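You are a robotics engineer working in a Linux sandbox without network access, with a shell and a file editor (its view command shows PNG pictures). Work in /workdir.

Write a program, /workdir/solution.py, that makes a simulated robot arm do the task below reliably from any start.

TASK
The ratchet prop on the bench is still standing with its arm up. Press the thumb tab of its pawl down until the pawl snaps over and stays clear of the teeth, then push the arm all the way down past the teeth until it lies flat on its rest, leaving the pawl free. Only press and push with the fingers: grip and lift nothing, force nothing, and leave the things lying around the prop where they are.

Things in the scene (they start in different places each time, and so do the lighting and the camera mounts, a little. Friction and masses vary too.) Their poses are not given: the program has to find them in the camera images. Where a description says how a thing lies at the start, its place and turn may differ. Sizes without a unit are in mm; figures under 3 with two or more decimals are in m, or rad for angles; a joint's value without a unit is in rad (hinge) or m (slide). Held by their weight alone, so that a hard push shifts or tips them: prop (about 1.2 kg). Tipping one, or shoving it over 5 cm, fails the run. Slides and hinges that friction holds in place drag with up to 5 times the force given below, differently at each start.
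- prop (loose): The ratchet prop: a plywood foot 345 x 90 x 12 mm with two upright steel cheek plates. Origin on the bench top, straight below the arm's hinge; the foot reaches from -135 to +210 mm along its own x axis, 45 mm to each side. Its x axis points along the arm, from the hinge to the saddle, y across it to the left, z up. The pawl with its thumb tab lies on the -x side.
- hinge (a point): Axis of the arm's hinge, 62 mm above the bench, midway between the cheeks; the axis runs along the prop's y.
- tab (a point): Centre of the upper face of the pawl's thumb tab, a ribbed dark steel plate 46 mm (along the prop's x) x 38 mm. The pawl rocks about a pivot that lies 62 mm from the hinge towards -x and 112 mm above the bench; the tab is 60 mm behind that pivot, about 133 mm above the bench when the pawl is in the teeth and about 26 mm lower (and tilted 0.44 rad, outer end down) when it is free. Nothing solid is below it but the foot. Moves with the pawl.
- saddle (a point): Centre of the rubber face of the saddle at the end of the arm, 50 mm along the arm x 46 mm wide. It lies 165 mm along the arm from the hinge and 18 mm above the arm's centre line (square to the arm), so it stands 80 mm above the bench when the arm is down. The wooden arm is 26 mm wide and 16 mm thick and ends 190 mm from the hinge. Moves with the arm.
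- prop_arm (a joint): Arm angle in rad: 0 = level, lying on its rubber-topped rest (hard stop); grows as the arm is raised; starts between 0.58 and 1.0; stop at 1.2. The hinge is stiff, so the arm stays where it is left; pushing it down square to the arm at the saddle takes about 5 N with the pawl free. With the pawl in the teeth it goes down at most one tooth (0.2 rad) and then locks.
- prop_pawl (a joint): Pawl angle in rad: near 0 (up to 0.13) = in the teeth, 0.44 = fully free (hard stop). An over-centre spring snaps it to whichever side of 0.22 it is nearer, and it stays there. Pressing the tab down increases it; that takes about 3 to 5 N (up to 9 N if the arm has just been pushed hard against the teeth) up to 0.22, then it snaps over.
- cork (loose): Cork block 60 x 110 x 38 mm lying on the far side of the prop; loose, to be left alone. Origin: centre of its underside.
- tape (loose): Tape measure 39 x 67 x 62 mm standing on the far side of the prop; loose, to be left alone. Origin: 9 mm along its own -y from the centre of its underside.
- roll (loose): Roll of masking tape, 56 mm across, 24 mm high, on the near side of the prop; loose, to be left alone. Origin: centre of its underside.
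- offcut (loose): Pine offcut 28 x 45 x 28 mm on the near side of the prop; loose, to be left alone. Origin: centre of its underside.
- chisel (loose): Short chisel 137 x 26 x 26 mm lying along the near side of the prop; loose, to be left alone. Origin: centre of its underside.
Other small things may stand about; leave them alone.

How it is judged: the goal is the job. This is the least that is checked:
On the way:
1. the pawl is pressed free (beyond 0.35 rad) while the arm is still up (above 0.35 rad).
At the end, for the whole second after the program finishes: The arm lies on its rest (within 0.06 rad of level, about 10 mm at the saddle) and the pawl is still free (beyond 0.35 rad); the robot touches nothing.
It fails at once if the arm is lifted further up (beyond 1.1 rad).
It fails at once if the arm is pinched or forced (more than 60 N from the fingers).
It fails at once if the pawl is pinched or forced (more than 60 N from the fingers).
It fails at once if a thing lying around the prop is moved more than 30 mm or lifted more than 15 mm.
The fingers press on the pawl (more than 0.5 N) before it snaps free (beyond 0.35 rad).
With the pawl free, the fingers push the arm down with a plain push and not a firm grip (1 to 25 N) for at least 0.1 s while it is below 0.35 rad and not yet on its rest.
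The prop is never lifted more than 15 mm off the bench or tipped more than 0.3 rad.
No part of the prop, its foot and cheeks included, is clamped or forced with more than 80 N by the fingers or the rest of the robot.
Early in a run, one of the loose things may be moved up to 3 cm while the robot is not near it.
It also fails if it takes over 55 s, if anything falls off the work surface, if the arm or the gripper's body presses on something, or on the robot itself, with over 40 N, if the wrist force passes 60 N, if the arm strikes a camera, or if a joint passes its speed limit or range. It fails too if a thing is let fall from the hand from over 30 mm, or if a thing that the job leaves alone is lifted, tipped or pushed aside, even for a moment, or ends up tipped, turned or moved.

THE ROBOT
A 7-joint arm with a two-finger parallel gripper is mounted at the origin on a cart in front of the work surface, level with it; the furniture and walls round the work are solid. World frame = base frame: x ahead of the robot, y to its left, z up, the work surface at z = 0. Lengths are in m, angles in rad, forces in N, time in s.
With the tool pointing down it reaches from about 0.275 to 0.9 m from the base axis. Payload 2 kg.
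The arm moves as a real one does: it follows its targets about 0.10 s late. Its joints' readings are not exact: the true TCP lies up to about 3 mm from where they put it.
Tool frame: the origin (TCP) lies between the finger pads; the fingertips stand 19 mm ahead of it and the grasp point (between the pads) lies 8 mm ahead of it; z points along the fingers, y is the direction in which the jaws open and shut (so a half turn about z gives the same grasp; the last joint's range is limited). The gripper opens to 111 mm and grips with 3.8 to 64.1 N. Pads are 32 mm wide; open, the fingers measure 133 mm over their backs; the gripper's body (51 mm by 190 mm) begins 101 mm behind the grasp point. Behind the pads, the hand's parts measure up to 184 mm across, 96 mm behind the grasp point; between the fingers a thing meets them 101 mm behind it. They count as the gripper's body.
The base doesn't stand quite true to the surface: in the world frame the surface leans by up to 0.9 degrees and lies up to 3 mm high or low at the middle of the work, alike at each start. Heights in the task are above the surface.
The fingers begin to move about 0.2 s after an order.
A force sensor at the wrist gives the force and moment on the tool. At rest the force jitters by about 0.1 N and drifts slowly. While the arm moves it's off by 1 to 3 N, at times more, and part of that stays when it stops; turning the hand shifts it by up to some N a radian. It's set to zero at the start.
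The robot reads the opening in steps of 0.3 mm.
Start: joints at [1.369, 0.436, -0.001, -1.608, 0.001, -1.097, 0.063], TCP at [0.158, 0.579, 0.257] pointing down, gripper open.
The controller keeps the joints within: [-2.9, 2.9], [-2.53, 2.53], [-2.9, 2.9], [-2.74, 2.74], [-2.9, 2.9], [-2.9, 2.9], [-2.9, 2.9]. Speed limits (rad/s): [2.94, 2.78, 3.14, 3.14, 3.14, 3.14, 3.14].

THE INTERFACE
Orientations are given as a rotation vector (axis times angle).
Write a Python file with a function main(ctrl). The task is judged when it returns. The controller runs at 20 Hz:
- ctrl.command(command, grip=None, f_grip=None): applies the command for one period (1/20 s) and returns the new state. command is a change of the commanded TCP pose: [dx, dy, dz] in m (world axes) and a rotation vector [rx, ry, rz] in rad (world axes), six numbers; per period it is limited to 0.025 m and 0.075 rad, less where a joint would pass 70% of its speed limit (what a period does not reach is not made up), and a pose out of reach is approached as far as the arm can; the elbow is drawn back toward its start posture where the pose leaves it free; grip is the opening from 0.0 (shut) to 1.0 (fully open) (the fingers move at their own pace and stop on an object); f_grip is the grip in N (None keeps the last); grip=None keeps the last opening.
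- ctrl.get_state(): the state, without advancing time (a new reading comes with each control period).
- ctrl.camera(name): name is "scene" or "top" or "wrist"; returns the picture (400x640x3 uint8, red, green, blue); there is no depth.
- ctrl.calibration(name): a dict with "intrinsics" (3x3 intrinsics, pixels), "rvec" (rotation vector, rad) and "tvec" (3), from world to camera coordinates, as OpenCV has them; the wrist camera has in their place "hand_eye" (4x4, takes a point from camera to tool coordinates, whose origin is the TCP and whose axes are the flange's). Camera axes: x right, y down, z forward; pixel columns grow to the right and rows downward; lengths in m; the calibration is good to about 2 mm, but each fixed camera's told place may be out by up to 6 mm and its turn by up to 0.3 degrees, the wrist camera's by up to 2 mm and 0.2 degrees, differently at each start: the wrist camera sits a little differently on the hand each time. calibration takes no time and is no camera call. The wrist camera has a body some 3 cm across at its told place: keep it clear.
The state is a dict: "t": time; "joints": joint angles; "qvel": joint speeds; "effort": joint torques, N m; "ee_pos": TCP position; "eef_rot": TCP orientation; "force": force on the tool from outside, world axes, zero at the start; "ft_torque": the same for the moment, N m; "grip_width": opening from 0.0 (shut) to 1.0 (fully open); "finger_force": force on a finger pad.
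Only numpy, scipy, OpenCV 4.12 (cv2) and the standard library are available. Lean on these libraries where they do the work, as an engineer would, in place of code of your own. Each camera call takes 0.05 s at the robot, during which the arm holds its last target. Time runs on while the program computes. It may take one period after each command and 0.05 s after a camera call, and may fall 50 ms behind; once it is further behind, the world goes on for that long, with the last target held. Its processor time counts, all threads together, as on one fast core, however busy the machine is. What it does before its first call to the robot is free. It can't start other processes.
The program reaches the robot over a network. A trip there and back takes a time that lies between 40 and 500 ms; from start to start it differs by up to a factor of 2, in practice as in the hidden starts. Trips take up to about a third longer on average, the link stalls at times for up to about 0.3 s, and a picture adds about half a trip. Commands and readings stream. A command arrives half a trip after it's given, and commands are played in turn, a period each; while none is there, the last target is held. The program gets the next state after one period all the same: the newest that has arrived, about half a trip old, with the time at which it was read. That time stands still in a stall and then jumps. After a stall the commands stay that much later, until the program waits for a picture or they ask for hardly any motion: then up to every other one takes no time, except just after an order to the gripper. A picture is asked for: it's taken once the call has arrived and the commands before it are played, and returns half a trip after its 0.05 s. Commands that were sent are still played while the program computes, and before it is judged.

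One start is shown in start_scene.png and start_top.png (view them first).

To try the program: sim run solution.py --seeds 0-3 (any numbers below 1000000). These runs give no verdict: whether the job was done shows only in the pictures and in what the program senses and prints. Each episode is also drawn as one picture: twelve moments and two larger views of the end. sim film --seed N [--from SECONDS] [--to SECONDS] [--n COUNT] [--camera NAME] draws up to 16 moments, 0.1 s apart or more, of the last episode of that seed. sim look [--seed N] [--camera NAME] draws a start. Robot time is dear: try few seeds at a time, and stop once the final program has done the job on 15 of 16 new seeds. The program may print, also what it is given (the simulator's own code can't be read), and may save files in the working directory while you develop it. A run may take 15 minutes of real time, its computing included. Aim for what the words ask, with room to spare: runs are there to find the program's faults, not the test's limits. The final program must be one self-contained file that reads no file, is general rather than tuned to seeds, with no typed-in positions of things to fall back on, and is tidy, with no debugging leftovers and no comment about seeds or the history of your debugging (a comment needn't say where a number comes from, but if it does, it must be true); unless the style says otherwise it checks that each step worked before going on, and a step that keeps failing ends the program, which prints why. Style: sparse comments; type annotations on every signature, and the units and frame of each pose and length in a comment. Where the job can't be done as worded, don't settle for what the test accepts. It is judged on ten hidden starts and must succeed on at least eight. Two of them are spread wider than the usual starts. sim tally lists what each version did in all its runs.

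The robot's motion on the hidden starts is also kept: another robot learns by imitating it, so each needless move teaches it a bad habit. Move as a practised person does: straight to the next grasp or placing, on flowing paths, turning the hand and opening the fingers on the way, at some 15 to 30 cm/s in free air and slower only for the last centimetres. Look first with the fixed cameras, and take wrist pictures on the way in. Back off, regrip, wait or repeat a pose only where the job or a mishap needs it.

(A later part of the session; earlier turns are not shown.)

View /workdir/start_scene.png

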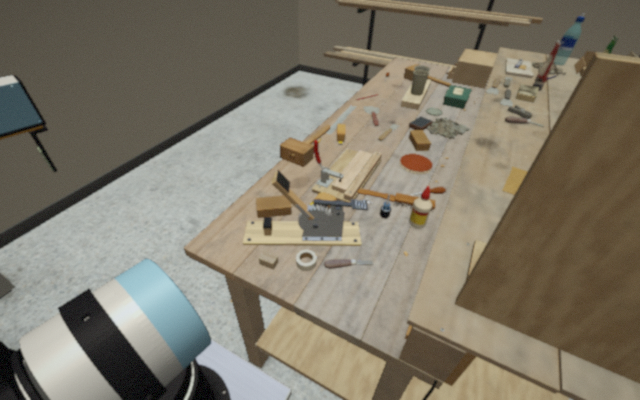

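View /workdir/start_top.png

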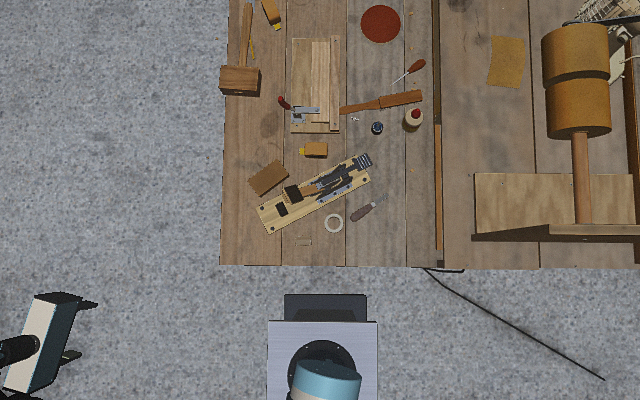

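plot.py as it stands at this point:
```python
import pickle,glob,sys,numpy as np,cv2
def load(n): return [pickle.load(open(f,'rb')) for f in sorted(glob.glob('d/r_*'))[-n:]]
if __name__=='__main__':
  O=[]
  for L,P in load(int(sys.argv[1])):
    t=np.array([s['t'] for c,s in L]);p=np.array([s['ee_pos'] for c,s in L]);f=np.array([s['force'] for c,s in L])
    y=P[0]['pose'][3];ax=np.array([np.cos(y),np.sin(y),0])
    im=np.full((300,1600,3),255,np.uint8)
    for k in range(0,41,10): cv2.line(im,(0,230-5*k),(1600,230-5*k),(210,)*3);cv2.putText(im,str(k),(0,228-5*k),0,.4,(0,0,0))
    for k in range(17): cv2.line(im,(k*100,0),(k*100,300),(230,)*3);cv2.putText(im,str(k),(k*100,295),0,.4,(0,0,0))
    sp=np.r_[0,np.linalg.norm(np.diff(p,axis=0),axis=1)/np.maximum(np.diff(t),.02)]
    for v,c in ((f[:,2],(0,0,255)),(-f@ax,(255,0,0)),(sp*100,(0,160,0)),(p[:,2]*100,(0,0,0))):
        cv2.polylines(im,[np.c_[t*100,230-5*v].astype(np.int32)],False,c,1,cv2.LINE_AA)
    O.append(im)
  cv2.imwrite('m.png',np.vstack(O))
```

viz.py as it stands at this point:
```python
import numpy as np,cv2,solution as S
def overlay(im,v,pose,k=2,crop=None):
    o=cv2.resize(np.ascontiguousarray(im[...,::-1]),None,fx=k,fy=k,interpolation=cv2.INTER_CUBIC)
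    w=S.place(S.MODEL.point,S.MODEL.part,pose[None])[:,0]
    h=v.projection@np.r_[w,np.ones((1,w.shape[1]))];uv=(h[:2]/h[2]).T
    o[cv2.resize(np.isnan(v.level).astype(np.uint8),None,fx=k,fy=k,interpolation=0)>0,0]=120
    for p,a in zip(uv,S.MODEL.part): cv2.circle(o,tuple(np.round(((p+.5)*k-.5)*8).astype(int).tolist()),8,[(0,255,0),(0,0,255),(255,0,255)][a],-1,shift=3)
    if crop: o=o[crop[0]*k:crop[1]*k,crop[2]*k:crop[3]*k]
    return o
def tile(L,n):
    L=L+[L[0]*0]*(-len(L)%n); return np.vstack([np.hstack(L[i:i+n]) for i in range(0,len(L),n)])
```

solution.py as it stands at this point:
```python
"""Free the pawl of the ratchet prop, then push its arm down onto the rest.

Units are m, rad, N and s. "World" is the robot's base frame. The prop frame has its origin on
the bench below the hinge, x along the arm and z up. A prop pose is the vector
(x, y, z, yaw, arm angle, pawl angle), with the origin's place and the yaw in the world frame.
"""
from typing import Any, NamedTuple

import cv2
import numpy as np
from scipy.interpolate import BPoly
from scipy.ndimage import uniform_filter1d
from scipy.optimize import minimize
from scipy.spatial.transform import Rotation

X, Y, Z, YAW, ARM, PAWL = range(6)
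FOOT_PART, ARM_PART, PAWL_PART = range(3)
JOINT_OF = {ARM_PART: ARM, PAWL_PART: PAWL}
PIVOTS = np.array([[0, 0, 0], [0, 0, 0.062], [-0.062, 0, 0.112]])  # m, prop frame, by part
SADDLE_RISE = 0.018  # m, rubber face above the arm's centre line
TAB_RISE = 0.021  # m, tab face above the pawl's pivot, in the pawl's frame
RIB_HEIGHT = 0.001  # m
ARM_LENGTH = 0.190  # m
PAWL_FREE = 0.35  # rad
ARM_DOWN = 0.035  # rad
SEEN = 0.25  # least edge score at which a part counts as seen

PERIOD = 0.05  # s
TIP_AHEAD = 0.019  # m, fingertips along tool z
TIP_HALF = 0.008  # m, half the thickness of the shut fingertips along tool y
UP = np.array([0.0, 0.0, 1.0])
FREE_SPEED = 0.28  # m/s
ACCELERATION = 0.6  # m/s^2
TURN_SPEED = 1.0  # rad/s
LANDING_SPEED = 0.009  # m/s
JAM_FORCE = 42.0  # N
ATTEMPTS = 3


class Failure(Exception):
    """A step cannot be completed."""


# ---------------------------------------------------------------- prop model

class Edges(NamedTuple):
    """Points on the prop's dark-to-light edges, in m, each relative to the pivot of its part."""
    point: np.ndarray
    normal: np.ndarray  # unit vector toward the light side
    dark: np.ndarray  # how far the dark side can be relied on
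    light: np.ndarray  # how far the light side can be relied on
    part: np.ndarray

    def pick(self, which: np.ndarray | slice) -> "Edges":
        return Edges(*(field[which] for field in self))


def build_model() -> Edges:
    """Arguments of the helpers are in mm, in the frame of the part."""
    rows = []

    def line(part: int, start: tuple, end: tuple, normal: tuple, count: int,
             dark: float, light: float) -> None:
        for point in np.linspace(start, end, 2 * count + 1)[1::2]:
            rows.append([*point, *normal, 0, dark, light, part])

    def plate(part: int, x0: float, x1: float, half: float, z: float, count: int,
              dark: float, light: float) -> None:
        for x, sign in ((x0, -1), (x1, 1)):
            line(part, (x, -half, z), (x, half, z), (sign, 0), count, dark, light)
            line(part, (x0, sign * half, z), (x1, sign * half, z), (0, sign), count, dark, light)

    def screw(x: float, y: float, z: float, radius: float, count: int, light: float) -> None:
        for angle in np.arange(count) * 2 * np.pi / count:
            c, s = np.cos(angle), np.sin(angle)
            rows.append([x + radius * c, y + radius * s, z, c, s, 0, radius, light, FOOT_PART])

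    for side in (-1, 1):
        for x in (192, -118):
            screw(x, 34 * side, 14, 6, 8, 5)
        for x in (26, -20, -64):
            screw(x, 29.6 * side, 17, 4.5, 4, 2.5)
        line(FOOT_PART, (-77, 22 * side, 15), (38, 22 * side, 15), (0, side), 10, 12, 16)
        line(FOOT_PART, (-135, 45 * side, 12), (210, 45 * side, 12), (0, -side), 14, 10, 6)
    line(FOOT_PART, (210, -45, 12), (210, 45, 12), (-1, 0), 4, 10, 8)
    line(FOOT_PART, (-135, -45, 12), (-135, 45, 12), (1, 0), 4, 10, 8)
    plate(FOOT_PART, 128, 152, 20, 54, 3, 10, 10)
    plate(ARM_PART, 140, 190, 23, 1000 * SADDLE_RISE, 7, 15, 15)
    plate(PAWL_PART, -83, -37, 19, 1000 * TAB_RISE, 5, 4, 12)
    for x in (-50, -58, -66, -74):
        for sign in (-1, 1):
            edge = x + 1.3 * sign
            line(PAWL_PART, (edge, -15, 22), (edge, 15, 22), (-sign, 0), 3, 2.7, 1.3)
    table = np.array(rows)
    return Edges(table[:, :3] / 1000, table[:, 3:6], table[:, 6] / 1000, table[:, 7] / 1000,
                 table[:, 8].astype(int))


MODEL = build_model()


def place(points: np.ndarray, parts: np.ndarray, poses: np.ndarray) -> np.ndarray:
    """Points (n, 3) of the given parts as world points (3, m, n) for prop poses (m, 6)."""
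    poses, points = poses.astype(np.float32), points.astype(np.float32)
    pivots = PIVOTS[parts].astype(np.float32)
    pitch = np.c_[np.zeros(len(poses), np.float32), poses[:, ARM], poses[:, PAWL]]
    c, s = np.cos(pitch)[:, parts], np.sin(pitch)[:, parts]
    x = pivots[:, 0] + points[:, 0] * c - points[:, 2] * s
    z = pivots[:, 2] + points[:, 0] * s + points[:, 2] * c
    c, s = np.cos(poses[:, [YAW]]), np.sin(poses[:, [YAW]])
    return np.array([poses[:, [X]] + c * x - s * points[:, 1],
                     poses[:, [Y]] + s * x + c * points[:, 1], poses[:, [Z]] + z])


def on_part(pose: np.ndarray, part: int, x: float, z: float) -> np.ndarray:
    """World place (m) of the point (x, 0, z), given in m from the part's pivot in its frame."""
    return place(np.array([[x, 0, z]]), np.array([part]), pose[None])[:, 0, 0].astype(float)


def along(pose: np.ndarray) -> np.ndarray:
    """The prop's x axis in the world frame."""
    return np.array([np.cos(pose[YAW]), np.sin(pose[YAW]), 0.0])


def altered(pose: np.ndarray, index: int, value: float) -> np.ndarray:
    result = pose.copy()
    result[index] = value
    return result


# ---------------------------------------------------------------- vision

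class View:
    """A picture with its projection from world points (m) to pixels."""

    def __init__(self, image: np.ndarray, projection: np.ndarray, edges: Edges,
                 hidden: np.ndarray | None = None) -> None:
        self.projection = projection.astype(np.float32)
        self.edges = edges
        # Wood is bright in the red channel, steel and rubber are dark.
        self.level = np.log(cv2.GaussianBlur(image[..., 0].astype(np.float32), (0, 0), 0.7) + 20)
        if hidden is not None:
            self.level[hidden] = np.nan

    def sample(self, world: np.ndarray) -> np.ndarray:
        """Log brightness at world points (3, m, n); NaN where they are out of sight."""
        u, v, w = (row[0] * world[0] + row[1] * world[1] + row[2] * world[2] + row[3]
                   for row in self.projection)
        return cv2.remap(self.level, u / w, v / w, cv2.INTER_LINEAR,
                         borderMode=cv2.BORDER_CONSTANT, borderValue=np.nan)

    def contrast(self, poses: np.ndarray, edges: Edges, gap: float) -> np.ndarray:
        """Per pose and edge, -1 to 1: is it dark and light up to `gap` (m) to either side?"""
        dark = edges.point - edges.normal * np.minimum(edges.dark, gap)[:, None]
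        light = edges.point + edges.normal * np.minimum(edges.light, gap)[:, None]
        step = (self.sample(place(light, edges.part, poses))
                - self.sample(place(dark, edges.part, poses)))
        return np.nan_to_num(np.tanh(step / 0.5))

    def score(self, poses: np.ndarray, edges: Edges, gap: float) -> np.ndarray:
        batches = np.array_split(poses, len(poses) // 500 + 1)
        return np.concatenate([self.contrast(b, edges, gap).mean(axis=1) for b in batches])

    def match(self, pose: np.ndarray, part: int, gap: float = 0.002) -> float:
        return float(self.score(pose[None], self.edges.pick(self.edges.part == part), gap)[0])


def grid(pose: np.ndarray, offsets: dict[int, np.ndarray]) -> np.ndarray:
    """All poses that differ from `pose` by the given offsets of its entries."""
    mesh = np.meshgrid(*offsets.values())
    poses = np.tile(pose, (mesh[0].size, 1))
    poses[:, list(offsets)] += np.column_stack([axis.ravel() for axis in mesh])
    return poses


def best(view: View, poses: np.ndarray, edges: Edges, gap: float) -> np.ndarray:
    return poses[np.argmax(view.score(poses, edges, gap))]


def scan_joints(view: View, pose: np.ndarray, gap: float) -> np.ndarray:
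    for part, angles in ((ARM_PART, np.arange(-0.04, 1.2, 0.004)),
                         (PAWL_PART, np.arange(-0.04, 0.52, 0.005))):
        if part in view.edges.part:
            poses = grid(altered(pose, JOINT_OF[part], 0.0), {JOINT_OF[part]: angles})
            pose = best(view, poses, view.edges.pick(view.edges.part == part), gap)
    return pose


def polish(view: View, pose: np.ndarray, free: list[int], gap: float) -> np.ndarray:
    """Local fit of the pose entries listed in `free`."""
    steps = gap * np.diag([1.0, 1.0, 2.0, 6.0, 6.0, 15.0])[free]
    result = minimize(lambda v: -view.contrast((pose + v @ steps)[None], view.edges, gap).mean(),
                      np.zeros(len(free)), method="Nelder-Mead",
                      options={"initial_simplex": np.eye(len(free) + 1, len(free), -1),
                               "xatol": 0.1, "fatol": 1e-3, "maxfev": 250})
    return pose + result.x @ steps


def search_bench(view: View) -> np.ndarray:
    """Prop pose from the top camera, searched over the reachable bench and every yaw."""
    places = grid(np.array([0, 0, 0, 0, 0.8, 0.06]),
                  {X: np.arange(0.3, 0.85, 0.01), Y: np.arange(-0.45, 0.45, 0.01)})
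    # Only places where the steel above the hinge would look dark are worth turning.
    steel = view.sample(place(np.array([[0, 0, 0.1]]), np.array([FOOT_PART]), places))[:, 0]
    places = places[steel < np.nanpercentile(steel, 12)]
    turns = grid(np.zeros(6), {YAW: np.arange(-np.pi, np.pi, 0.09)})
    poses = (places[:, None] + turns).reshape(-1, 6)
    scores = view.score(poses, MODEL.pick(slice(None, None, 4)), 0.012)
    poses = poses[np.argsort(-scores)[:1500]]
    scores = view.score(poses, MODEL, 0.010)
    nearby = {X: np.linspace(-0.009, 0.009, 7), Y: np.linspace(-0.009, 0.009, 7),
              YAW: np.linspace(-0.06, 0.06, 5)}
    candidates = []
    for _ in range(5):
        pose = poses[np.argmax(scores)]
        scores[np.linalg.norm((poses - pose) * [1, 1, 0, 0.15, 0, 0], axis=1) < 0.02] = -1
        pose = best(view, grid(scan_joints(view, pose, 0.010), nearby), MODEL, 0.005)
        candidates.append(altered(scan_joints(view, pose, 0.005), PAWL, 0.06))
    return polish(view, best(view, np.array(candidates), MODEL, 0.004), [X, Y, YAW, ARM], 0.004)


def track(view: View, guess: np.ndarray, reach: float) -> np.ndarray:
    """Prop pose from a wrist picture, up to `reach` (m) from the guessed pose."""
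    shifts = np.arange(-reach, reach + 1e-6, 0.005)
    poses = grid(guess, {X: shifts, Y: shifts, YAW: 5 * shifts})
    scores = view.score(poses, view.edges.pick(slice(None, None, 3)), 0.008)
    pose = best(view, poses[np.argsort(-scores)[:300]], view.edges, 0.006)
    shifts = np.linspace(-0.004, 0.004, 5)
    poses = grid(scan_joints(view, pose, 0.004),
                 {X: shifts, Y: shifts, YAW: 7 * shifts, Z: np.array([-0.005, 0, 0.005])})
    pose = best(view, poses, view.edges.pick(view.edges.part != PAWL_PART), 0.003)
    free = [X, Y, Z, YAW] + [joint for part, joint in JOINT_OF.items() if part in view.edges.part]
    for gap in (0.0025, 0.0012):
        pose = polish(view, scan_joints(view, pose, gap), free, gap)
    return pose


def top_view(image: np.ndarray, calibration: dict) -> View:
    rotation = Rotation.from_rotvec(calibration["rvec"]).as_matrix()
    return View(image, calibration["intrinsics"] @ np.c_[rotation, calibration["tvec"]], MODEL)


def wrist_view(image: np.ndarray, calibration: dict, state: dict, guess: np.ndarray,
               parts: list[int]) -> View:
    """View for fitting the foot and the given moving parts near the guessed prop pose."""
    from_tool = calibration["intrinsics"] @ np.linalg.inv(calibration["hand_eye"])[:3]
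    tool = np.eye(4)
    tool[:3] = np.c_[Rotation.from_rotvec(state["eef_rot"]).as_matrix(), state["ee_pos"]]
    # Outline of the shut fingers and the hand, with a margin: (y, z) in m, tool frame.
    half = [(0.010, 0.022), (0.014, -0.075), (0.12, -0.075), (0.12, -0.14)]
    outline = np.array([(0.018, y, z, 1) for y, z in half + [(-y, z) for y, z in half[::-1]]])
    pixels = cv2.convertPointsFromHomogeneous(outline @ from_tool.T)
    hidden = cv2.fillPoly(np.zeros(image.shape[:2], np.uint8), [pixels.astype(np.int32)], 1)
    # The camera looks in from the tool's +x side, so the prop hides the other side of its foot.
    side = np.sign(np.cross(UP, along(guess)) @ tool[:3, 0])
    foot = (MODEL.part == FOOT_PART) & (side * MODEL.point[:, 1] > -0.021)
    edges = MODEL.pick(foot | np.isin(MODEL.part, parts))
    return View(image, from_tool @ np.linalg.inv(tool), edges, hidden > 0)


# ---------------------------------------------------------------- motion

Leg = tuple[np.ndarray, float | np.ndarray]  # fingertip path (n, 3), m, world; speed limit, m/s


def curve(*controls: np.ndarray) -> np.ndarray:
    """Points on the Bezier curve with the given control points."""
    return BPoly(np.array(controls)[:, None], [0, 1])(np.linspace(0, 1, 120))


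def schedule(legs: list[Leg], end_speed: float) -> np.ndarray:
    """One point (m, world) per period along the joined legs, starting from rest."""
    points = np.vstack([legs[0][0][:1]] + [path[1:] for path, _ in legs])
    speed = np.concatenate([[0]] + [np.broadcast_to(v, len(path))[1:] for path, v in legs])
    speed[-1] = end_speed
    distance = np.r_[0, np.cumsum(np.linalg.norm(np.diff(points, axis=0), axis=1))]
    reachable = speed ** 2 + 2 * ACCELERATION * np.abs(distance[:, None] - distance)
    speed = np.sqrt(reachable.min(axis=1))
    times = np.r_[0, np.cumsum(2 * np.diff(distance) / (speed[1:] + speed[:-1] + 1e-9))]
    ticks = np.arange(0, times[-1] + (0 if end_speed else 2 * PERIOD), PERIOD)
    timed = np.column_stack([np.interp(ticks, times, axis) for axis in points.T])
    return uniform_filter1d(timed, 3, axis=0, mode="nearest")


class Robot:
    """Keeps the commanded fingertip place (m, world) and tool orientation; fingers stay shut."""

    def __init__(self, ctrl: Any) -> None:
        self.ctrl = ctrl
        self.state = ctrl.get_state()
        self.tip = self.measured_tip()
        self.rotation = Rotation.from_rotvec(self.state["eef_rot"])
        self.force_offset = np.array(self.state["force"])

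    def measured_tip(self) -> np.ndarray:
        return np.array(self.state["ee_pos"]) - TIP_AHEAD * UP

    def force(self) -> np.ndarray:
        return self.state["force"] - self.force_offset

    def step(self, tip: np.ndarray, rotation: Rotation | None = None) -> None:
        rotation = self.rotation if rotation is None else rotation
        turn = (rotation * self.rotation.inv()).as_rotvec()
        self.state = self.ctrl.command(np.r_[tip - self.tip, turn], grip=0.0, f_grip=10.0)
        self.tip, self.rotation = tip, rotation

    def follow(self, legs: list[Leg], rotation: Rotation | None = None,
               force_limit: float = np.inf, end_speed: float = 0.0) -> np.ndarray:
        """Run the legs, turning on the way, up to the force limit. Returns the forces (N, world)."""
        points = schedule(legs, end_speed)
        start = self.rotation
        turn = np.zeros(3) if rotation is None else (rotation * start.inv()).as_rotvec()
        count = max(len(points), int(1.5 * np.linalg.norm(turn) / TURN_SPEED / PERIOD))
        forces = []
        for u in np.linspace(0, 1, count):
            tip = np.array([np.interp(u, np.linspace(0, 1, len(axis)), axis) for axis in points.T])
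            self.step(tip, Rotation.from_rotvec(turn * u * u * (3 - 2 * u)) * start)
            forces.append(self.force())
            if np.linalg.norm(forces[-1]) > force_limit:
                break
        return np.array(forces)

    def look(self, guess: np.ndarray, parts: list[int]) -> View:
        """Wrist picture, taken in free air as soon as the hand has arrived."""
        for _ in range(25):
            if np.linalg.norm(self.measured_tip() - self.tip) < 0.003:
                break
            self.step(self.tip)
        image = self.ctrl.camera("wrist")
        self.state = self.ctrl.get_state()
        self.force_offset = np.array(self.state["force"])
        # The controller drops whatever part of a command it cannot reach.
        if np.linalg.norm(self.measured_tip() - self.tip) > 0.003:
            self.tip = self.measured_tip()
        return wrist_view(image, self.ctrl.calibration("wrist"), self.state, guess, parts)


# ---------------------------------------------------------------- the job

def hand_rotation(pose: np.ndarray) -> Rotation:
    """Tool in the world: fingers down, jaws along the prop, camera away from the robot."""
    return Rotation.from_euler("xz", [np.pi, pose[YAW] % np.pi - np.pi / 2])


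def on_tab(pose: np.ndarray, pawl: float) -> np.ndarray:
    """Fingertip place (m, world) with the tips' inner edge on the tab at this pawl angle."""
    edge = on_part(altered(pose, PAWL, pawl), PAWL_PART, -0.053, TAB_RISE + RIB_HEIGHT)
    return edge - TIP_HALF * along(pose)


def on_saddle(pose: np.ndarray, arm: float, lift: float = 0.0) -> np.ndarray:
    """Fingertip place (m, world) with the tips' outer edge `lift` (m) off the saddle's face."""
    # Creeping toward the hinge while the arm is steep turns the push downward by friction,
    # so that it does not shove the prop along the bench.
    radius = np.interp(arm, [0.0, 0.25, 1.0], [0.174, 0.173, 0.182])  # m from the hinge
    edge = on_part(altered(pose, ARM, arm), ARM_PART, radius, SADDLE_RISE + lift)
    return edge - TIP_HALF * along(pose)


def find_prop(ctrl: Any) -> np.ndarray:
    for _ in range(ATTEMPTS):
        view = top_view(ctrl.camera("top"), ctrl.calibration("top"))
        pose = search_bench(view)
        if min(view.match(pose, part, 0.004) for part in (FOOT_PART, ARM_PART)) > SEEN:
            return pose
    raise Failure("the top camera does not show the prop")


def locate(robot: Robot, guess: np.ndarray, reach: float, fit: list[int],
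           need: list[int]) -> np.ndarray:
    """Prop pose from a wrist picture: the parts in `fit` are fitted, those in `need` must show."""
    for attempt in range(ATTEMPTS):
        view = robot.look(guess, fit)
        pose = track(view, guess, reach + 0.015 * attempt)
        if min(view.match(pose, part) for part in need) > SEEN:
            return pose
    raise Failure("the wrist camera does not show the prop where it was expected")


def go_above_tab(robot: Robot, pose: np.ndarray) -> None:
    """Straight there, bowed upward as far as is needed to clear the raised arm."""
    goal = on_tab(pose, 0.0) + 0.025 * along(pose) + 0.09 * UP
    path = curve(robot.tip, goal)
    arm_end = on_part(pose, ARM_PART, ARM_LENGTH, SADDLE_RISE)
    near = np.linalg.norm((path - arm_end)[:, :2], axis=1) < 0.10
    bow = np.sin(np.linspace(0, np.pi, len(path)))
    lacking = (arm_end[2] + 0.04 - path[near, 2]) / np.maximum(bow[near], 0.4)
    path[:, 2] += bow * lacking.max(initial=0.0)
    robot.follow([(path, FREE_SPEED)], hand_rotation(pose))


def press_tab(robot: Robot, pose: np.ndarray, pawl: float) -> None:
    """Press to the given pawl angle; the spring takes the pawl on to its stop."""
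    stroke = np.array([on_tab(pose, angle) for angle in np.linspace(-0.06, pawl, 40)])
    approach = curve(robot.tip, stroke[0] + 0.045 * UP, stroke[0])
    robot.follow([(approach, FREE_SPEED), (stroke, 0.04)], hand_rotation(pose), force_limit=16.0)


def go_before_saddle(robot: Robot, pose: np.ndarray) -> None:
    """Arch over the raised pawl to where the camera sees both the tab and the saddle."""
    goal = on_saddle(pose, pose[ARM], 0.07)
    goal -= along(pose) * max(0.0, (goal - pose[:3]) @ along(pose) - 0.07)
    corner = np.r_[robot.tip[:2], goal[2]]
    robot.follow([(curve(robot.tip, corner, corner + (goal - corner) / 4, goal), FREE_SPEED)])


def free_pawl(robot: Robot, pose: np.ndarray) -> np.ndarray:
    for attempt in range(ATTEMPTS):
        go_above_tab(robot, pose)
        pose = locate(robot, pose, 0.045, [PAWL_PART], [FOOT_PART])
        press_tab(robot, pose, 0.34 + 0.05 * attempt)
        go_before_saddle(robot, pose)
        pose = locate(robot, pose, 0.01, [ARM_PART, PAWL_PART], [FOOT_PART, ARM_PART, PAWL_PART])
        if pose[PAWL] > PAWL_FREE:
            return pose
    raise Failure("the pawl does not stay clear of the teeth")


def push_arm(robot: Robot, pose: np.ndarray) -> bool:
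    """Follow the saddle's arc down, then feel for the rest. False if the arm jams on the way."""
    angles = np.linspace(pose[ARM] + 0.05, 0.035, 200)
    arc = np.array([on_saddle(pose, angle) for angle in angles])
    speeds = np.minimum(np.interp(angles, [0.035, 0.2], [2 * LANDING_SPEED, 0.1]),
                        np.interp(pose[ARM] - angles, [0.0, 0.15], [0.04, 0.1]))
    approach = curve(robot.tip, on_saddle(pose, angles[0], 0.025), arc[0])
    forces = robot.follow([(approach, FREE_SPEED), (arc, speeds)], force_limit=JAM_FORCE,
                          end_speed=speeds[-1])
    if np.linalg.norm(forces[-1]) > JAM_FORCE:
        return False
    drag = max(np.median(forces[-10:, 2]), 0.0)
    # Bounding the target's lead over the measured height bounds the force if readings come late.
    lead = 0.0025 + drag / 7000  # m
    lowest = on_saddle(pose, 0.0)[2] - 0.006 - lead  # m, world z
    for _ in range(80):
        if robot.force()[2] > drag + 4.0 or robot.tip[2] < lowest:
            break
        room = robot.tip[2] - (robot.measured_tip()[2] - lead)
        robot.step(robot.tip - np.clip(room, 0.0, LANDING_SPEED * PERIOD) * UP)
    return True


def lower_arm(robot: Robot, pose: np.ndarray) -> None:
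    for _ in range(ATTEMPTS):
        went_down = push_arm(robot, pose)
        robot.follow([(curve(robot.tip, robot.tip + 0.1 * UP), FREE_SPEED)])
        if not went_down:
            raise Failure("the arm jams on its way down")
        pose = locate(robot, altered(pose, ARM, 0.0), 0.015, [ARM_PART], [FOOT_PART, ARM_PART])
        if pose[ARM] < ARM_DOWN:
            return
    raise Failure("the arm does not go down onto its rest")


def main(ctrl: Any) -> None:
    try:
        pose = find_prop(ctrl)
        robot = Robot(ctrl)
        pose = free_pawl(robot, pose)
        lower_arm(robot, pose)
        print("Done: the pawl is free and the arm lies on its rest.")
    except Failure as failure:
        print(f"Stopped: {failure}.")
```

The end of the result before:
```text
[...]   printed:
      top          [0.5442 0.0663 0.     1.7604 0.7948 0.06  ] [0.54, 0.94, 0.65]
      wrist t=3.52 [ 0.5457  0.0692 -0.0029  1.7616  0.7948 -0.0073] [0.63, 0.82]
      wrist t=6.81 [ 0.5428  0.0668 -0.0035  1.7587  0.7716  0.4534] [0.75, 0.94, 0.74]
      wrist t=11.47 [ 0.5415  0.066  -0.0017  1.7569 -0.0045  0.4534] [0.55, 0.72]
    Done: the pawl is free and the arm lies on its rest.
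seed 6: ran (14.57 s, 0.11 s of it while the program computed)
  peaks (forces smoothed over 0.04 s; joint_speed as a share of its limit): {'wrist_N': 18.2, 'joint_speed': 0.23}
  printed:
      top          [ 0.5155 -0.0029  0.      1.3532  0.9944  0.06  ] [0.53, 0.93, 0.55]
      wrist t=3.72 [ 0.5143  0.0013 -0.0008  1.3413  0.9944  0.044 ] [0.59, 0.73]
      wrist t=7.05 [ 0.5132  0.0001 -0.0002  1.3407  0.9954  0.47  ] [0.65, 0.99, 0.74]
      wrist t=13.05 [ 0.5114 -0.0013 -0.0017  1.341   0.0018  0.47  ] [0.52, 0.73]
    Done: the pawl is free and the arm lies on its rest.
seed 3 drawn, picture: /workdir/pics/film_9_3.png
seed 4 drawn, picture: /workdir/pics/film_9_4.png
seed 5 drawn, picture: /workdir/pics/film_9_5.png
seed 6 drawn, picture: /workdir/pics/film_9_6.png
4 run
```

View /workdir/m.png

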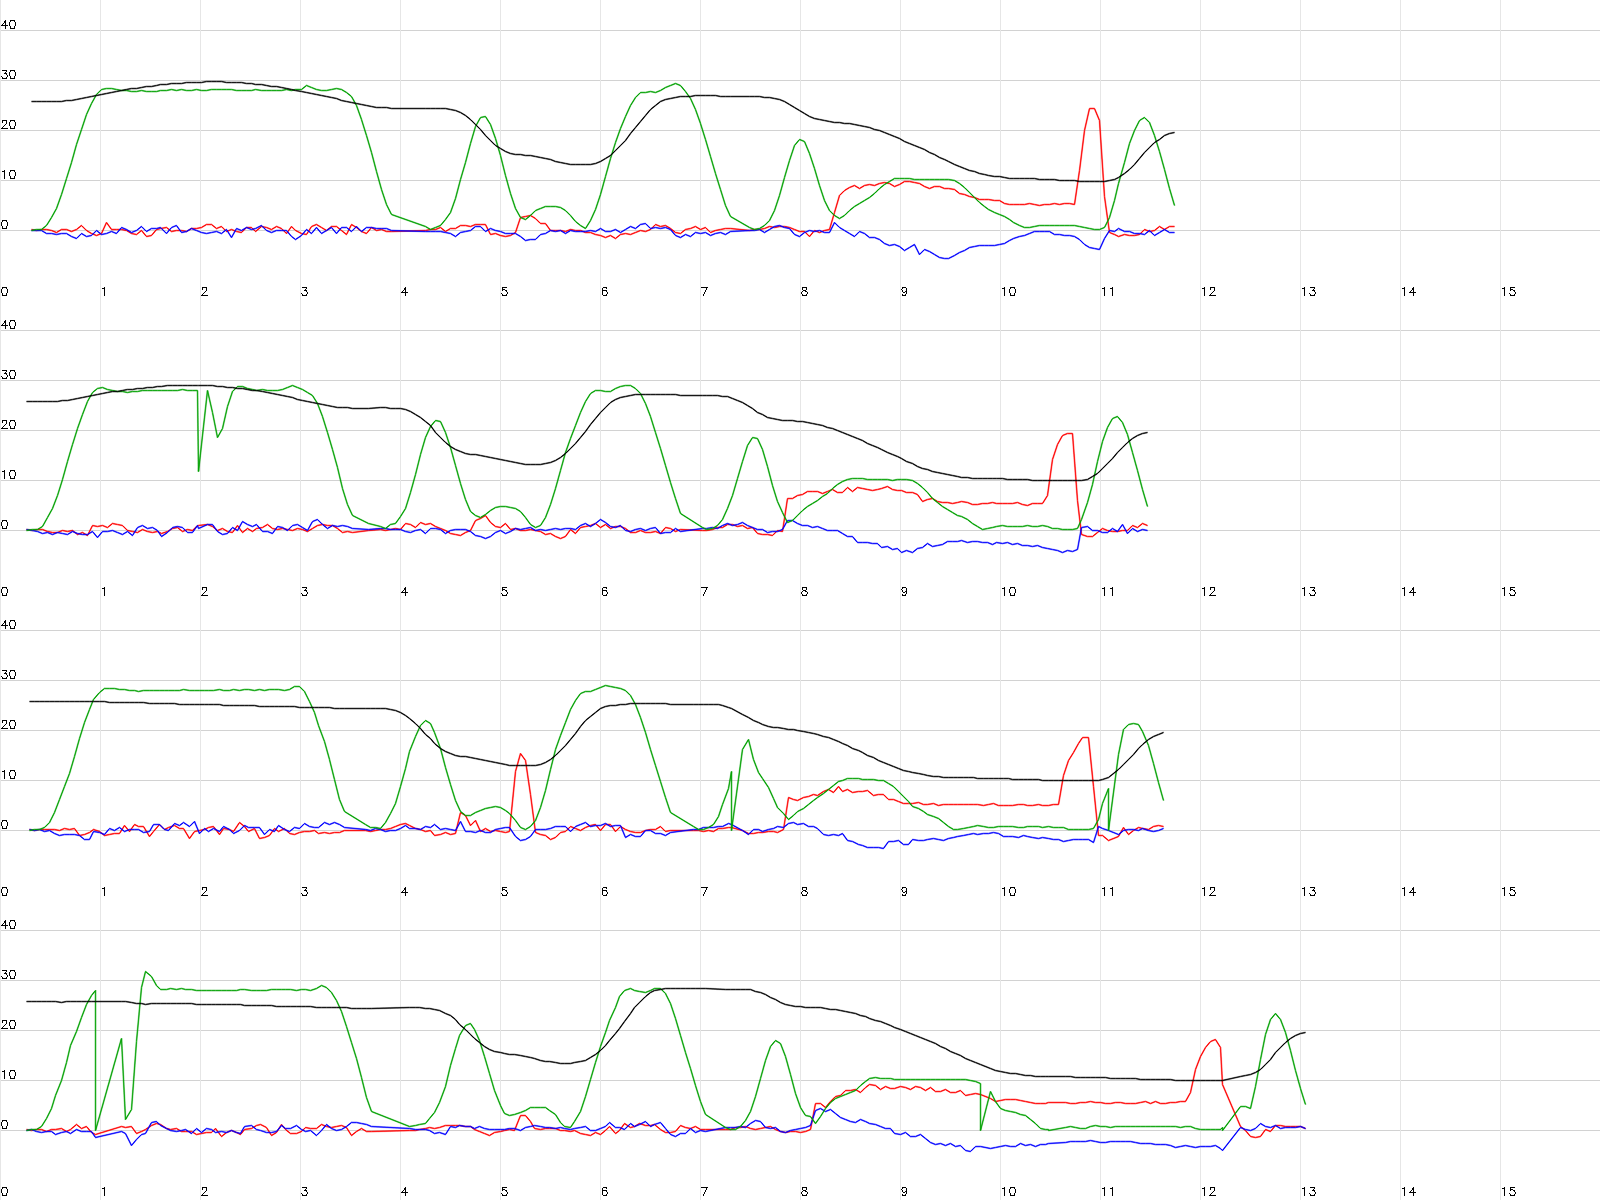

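```bash
cd /workdir; cat > t3.py <<'E'
from plot import *
import solution as S
from viz import *
np.set_printoptions(precision=1,suppress=True,linewidth=170)
O=[]
for L,P in load(int(sys.argv[1])):
    z=np.array([s['ee_pos'][2]-.019 for c,s in L]);f=np.array([s['force'] for c,s in L]);t=np.array([s['t'] for c,s in L])
    a,b,c=P[1]['i'],P[2]['i'],P[-1]['i']
    k=b+np.argmax(f[b:c,2]); lo=a+np.argmin(z[a:b])
    cz=np.where((f[a:b,2]-P[1]['st']['force'][2]>1.5)&(z[a:b]<.14)&(np.arange(a,b)<lo-4))[0]+a
    ax=S.along(P[2]['pose'])
    print('z est',np.array([p['pose'][2] for p in P[1:]])*1e3,'rest contact-80: %.1f'%(z[k]*1e3-80),'tab lowest %.1f'%(z[lo]*1e3),'tab touch',z[cz[[0,-1]]]*1e3 if len(cz) else None,'tabF %.1f restF %.1f'%(f[a:b,2].max(),f[k,2]),'arm0 %.2f'%P[2]['pose'][4],'shift',np.array([(P[i+1]['pose']-P[i]['pose'])[:3]@ax for i in (1,2)])*1e3,'creep %.1f'%(t[k]-t[b:c][z[b:c]<z[k]+.008][0]))
    v=S.wrist_view(P[1]['im'],P[1]['cal'],P[1]['st'],P[1]['pose'],[2]);O.append(overlay(P[1]['im'],v,P[1]['pose'],2,(0,300,0,500)))
cv2.imwrite('m2.png',tile(O[-4:],2))
E
python3 t3.py 7
```

View /workdir/m2.png

```text
z est [-2.3 -1.6 -3.1] rest contact-80: -0.3 tab lowest 112.0 tab touch [126.  122.9] tabF 3.6 restF 19.4 arm0 0.89 shift [-1.2  2.5] creep 1.0
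z est [-4.  -3.5 -2.6] rest contact-80: -0.9 tab lowest 109.9 tab touch [127.  123.1] tabF 3.7 restF 22.7 arm0 0.83 shift [-1.   2.7] creep 0.7
z est [-1.8 -2.  -3.1] rest contact-80: -1.3 tab lowest 112.0 tab touch [126.2 121. ] tabF 2.5 restF 22.0 arm0 0.72 shift [-1.6  2.5] creep 0.9
z est [-3.5 -3.8 -4.7] rest contact-80: -1.4 tab lowest 111.6 tab touch [131.3 127.4] tabF 2.9 restF 24.4 arm0 0.75 shift [-0.9 -1.4] creep 0.9
z est [-2.9 -3.5 -1.7] rest contact-80: -0.5 tab lowest 112.3 tab touch [131.3 120.2] tabF 2.9 restF 19.3 arm0 0.77 shift [-1.8 -0.6] creep 1.1
z est [-7.  -2.  -2.5] rest contact-80: -0.4 tab lowest 109.1 tab touch [128.4 124.2] tabF 15.4 restF 18.4 arm0 0.63 shift [-2.4 -1.9] creep 1.5
z est [-0.8 -0.2 -1.7] rest contact-80: -0.5 tab lowest 114.4 tab touch [129.4 125.4] tabF 2.9 restF 18.1 arm0 1.00 shift [-1.4 -1.8] creep 1.5
```

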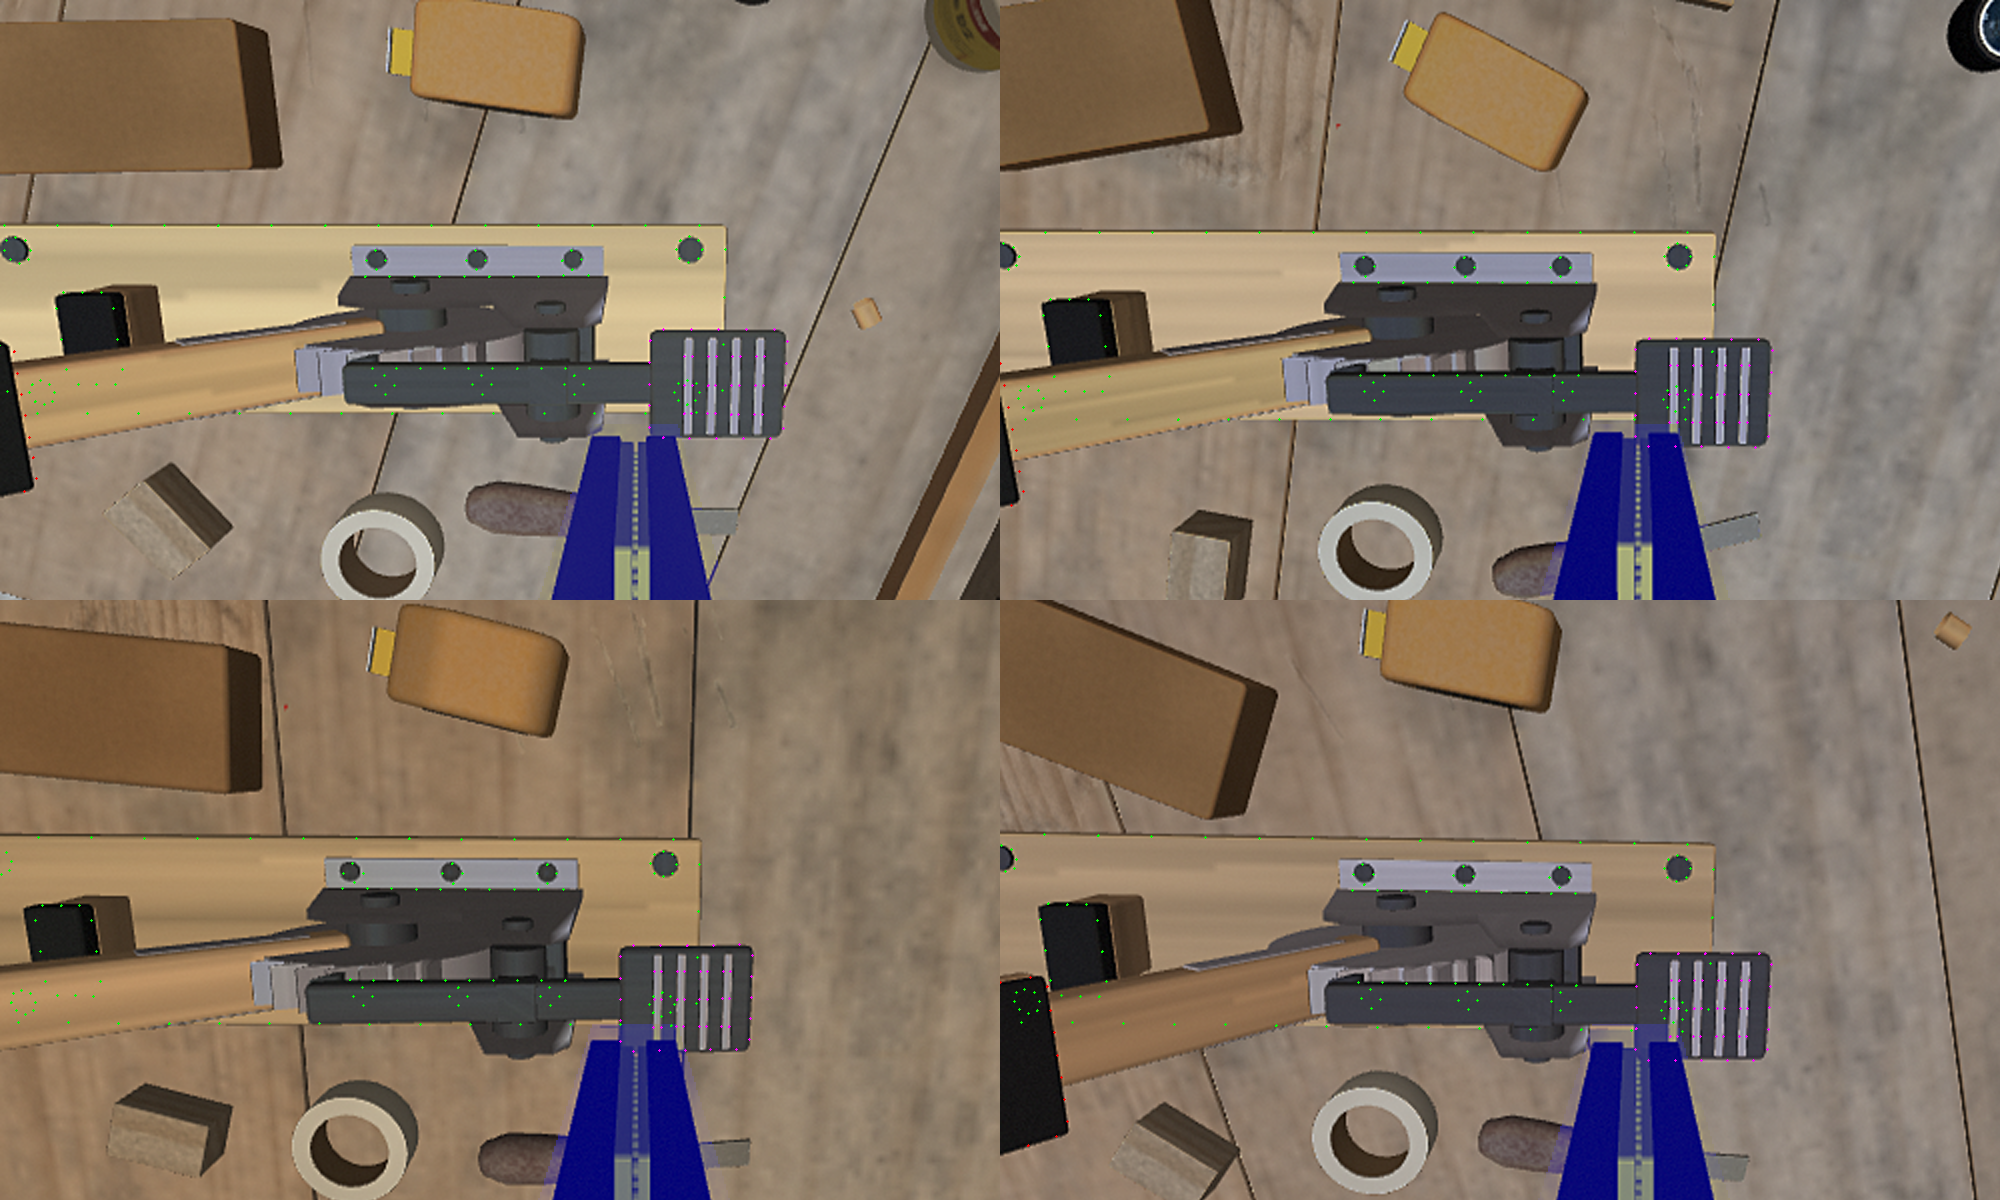

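```bash
cd /workdir; python3 - <<'E'
s=open('solution.py').read()
def rep(a,b):
    global s
    assert s.count(a)==1,a
    s=s.replace(a,b)
rep('''for part in need) > SEEN:
            return pose
''','''for part in need) > SEEN:
            # The bench's known height is surer than the depth that one picture gives.
            return altered(pose, Z, 0.0)
''')
rep("0.34 + 0.05 * attempt","0.33 + 0.06 * attempt")
rep("[0.0, 0.25, 1.0], [0.174, 0.173, 0.182]","[0.0, 0.45, 1.0], [0.176, 0.176, 0.182]")
rep("pose[ARM] + 0.05, 0.035, 200","pose[ARM] + 0.05, 0.028, 200")
rep("[0.035, 0.2], [2 * LANDING_SPEED, 0.1]","[angles[-1], 0.18], [2 * LANDING_SPEED, 0.1]")
open('solution.py','w').write(s)
E
cat solution.py tail.py > fault.py; cat >> fault.py <<'E'
_fp=find_prop;_pt=press_tab;_pa=push_arm;N=[0,0]
def find_prop(c):
    p=_fp(c); sg=1 if p[3]>1.57 else -1
    return p+[sg*.032,.015,0,sg*.12,0,0]
def press_tab(r,p,a):
    N[0]+=1;_pt(r,p,.12 if N[0]==1 else a)
def push_arm(r,p):
    N[1]+=1;return _pa(r,altered(p,Z,.028) if N[1]==1 else p)
E
sim run fault.py --seeds 7-8; python3 plot.py 2
```

View /workdir/m.png

```text
seed 7: ran (22.3 s, 0.42 s of it while the program computed)
  peaks (forces smoothed over 0.04 s; joint_speed as a share of its limit): {'wrist_N': 19.4, 'joint_speed': 0.22}
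  printed:
      top          [0.4992 0.0765 0.     1.0319 0.7313 0.06  ] [0.58, 0.99, 0.65]
      wrist t=3.28 [ 0.4987  0.0807 -0.0063  1.0283  0.7313  0.0296] [0.49, 0.87]
      wrist t=6.35 [ 0.4969  0.0807 -0.0017  1.0263  0.7138  0.1362] [0.74, 0.97, 0.71]
      wrist t=7.77 [ 0.498   0.0809 -0.0044  1.0289  0.7138  0.0748] [0.62, 0.77]
      wrist t=11.06 [ 0.497   0.0804 -0.0019  1.0263  0.7141  0.452 ] [0.74, 0.97, 0.72]
      wrist t=17.18 [ 0.4876  0.0654 -0.002   1.025   0.0932  0.452 ] [0.54, 0.73]
      wrist t=20.82 [ 0.4884  0.066  -0.0005  1.027  -0.0131  0.452 ] [0.56, 0.73]
    Done: the pawl is free and the arm lies on its rest.
seed 8: ran (23.39 s, 0.16 s of it while the program computed)
  peaks (forces smoothed over 0.04 s; joint_speed as a share of its limit): {'wrist_N': 24.82, 'joint_speed': 0.2}
  printed:
      top          [0.498  0.0813 0.     1.6164 0.9554 0.06  ] [0.55, 0.99, 0.64]
      wrist t=3.74 [0.4968 0.0868 0.0007 1.6044 0.9554 0.4455] [0.72, 0.03]
      wrist t=6.81 [ 0.4944  0.087  -0.0033  1.6056  0.9436  0.0084] [0.68, 0.97, 0.84]
      wrist t=8.06 [ 0.4965  0.0882 -0.0021  1.6065  0.9436  0.4304] [0.61, 0.05]
      wrist t=11.51 [ 0.4947  0.0865 -0.0008  1.6065  0.9457  0.4625] [0.69, 0.97, 0.75]
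      wrist t=16.46 [ 0.4925  0.0848 -0.0017  1.6043  0.9552  0.4625] [0.68, 0.47]
      wrist t=21.84 [ 0.4925  0.0842 -0.0019  1.6049 -0.0166  0.4625] [0.53, 0.72]
    Done: the pawl is free and the arm lies on its rest.
seed 7 drawn, picture: /workdir/pics/film_11_7.png
seed 8 drawn, picture: /workdir/pics/film_11_8.png
2 run
```

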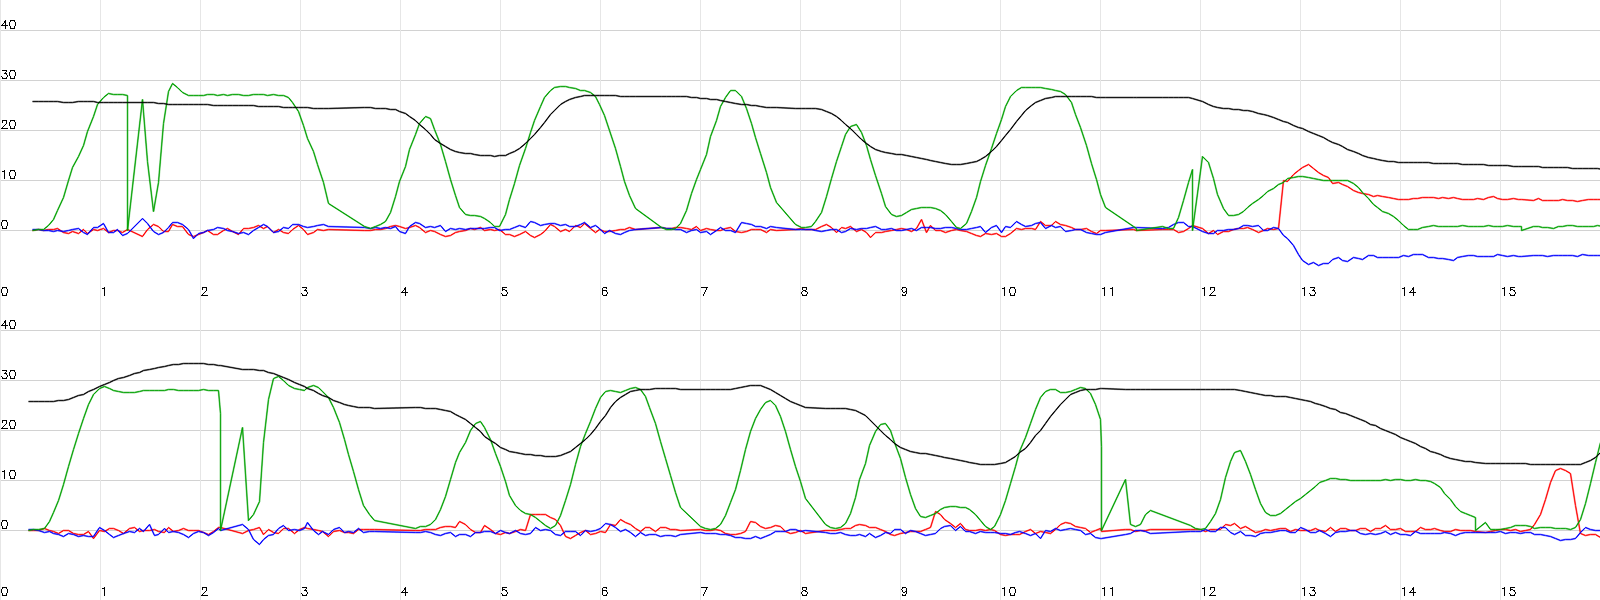

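```bash
cd /workdir; cat > t4.py <<'E'
from plot import *
from viz import *
L,P=load(1)[0]
cv2.imwrite('m2.png',tile([p['im'][...,::-1] for p in P[1:7]],3))
E
python3 t4.py
```

View /workdir/m2.png

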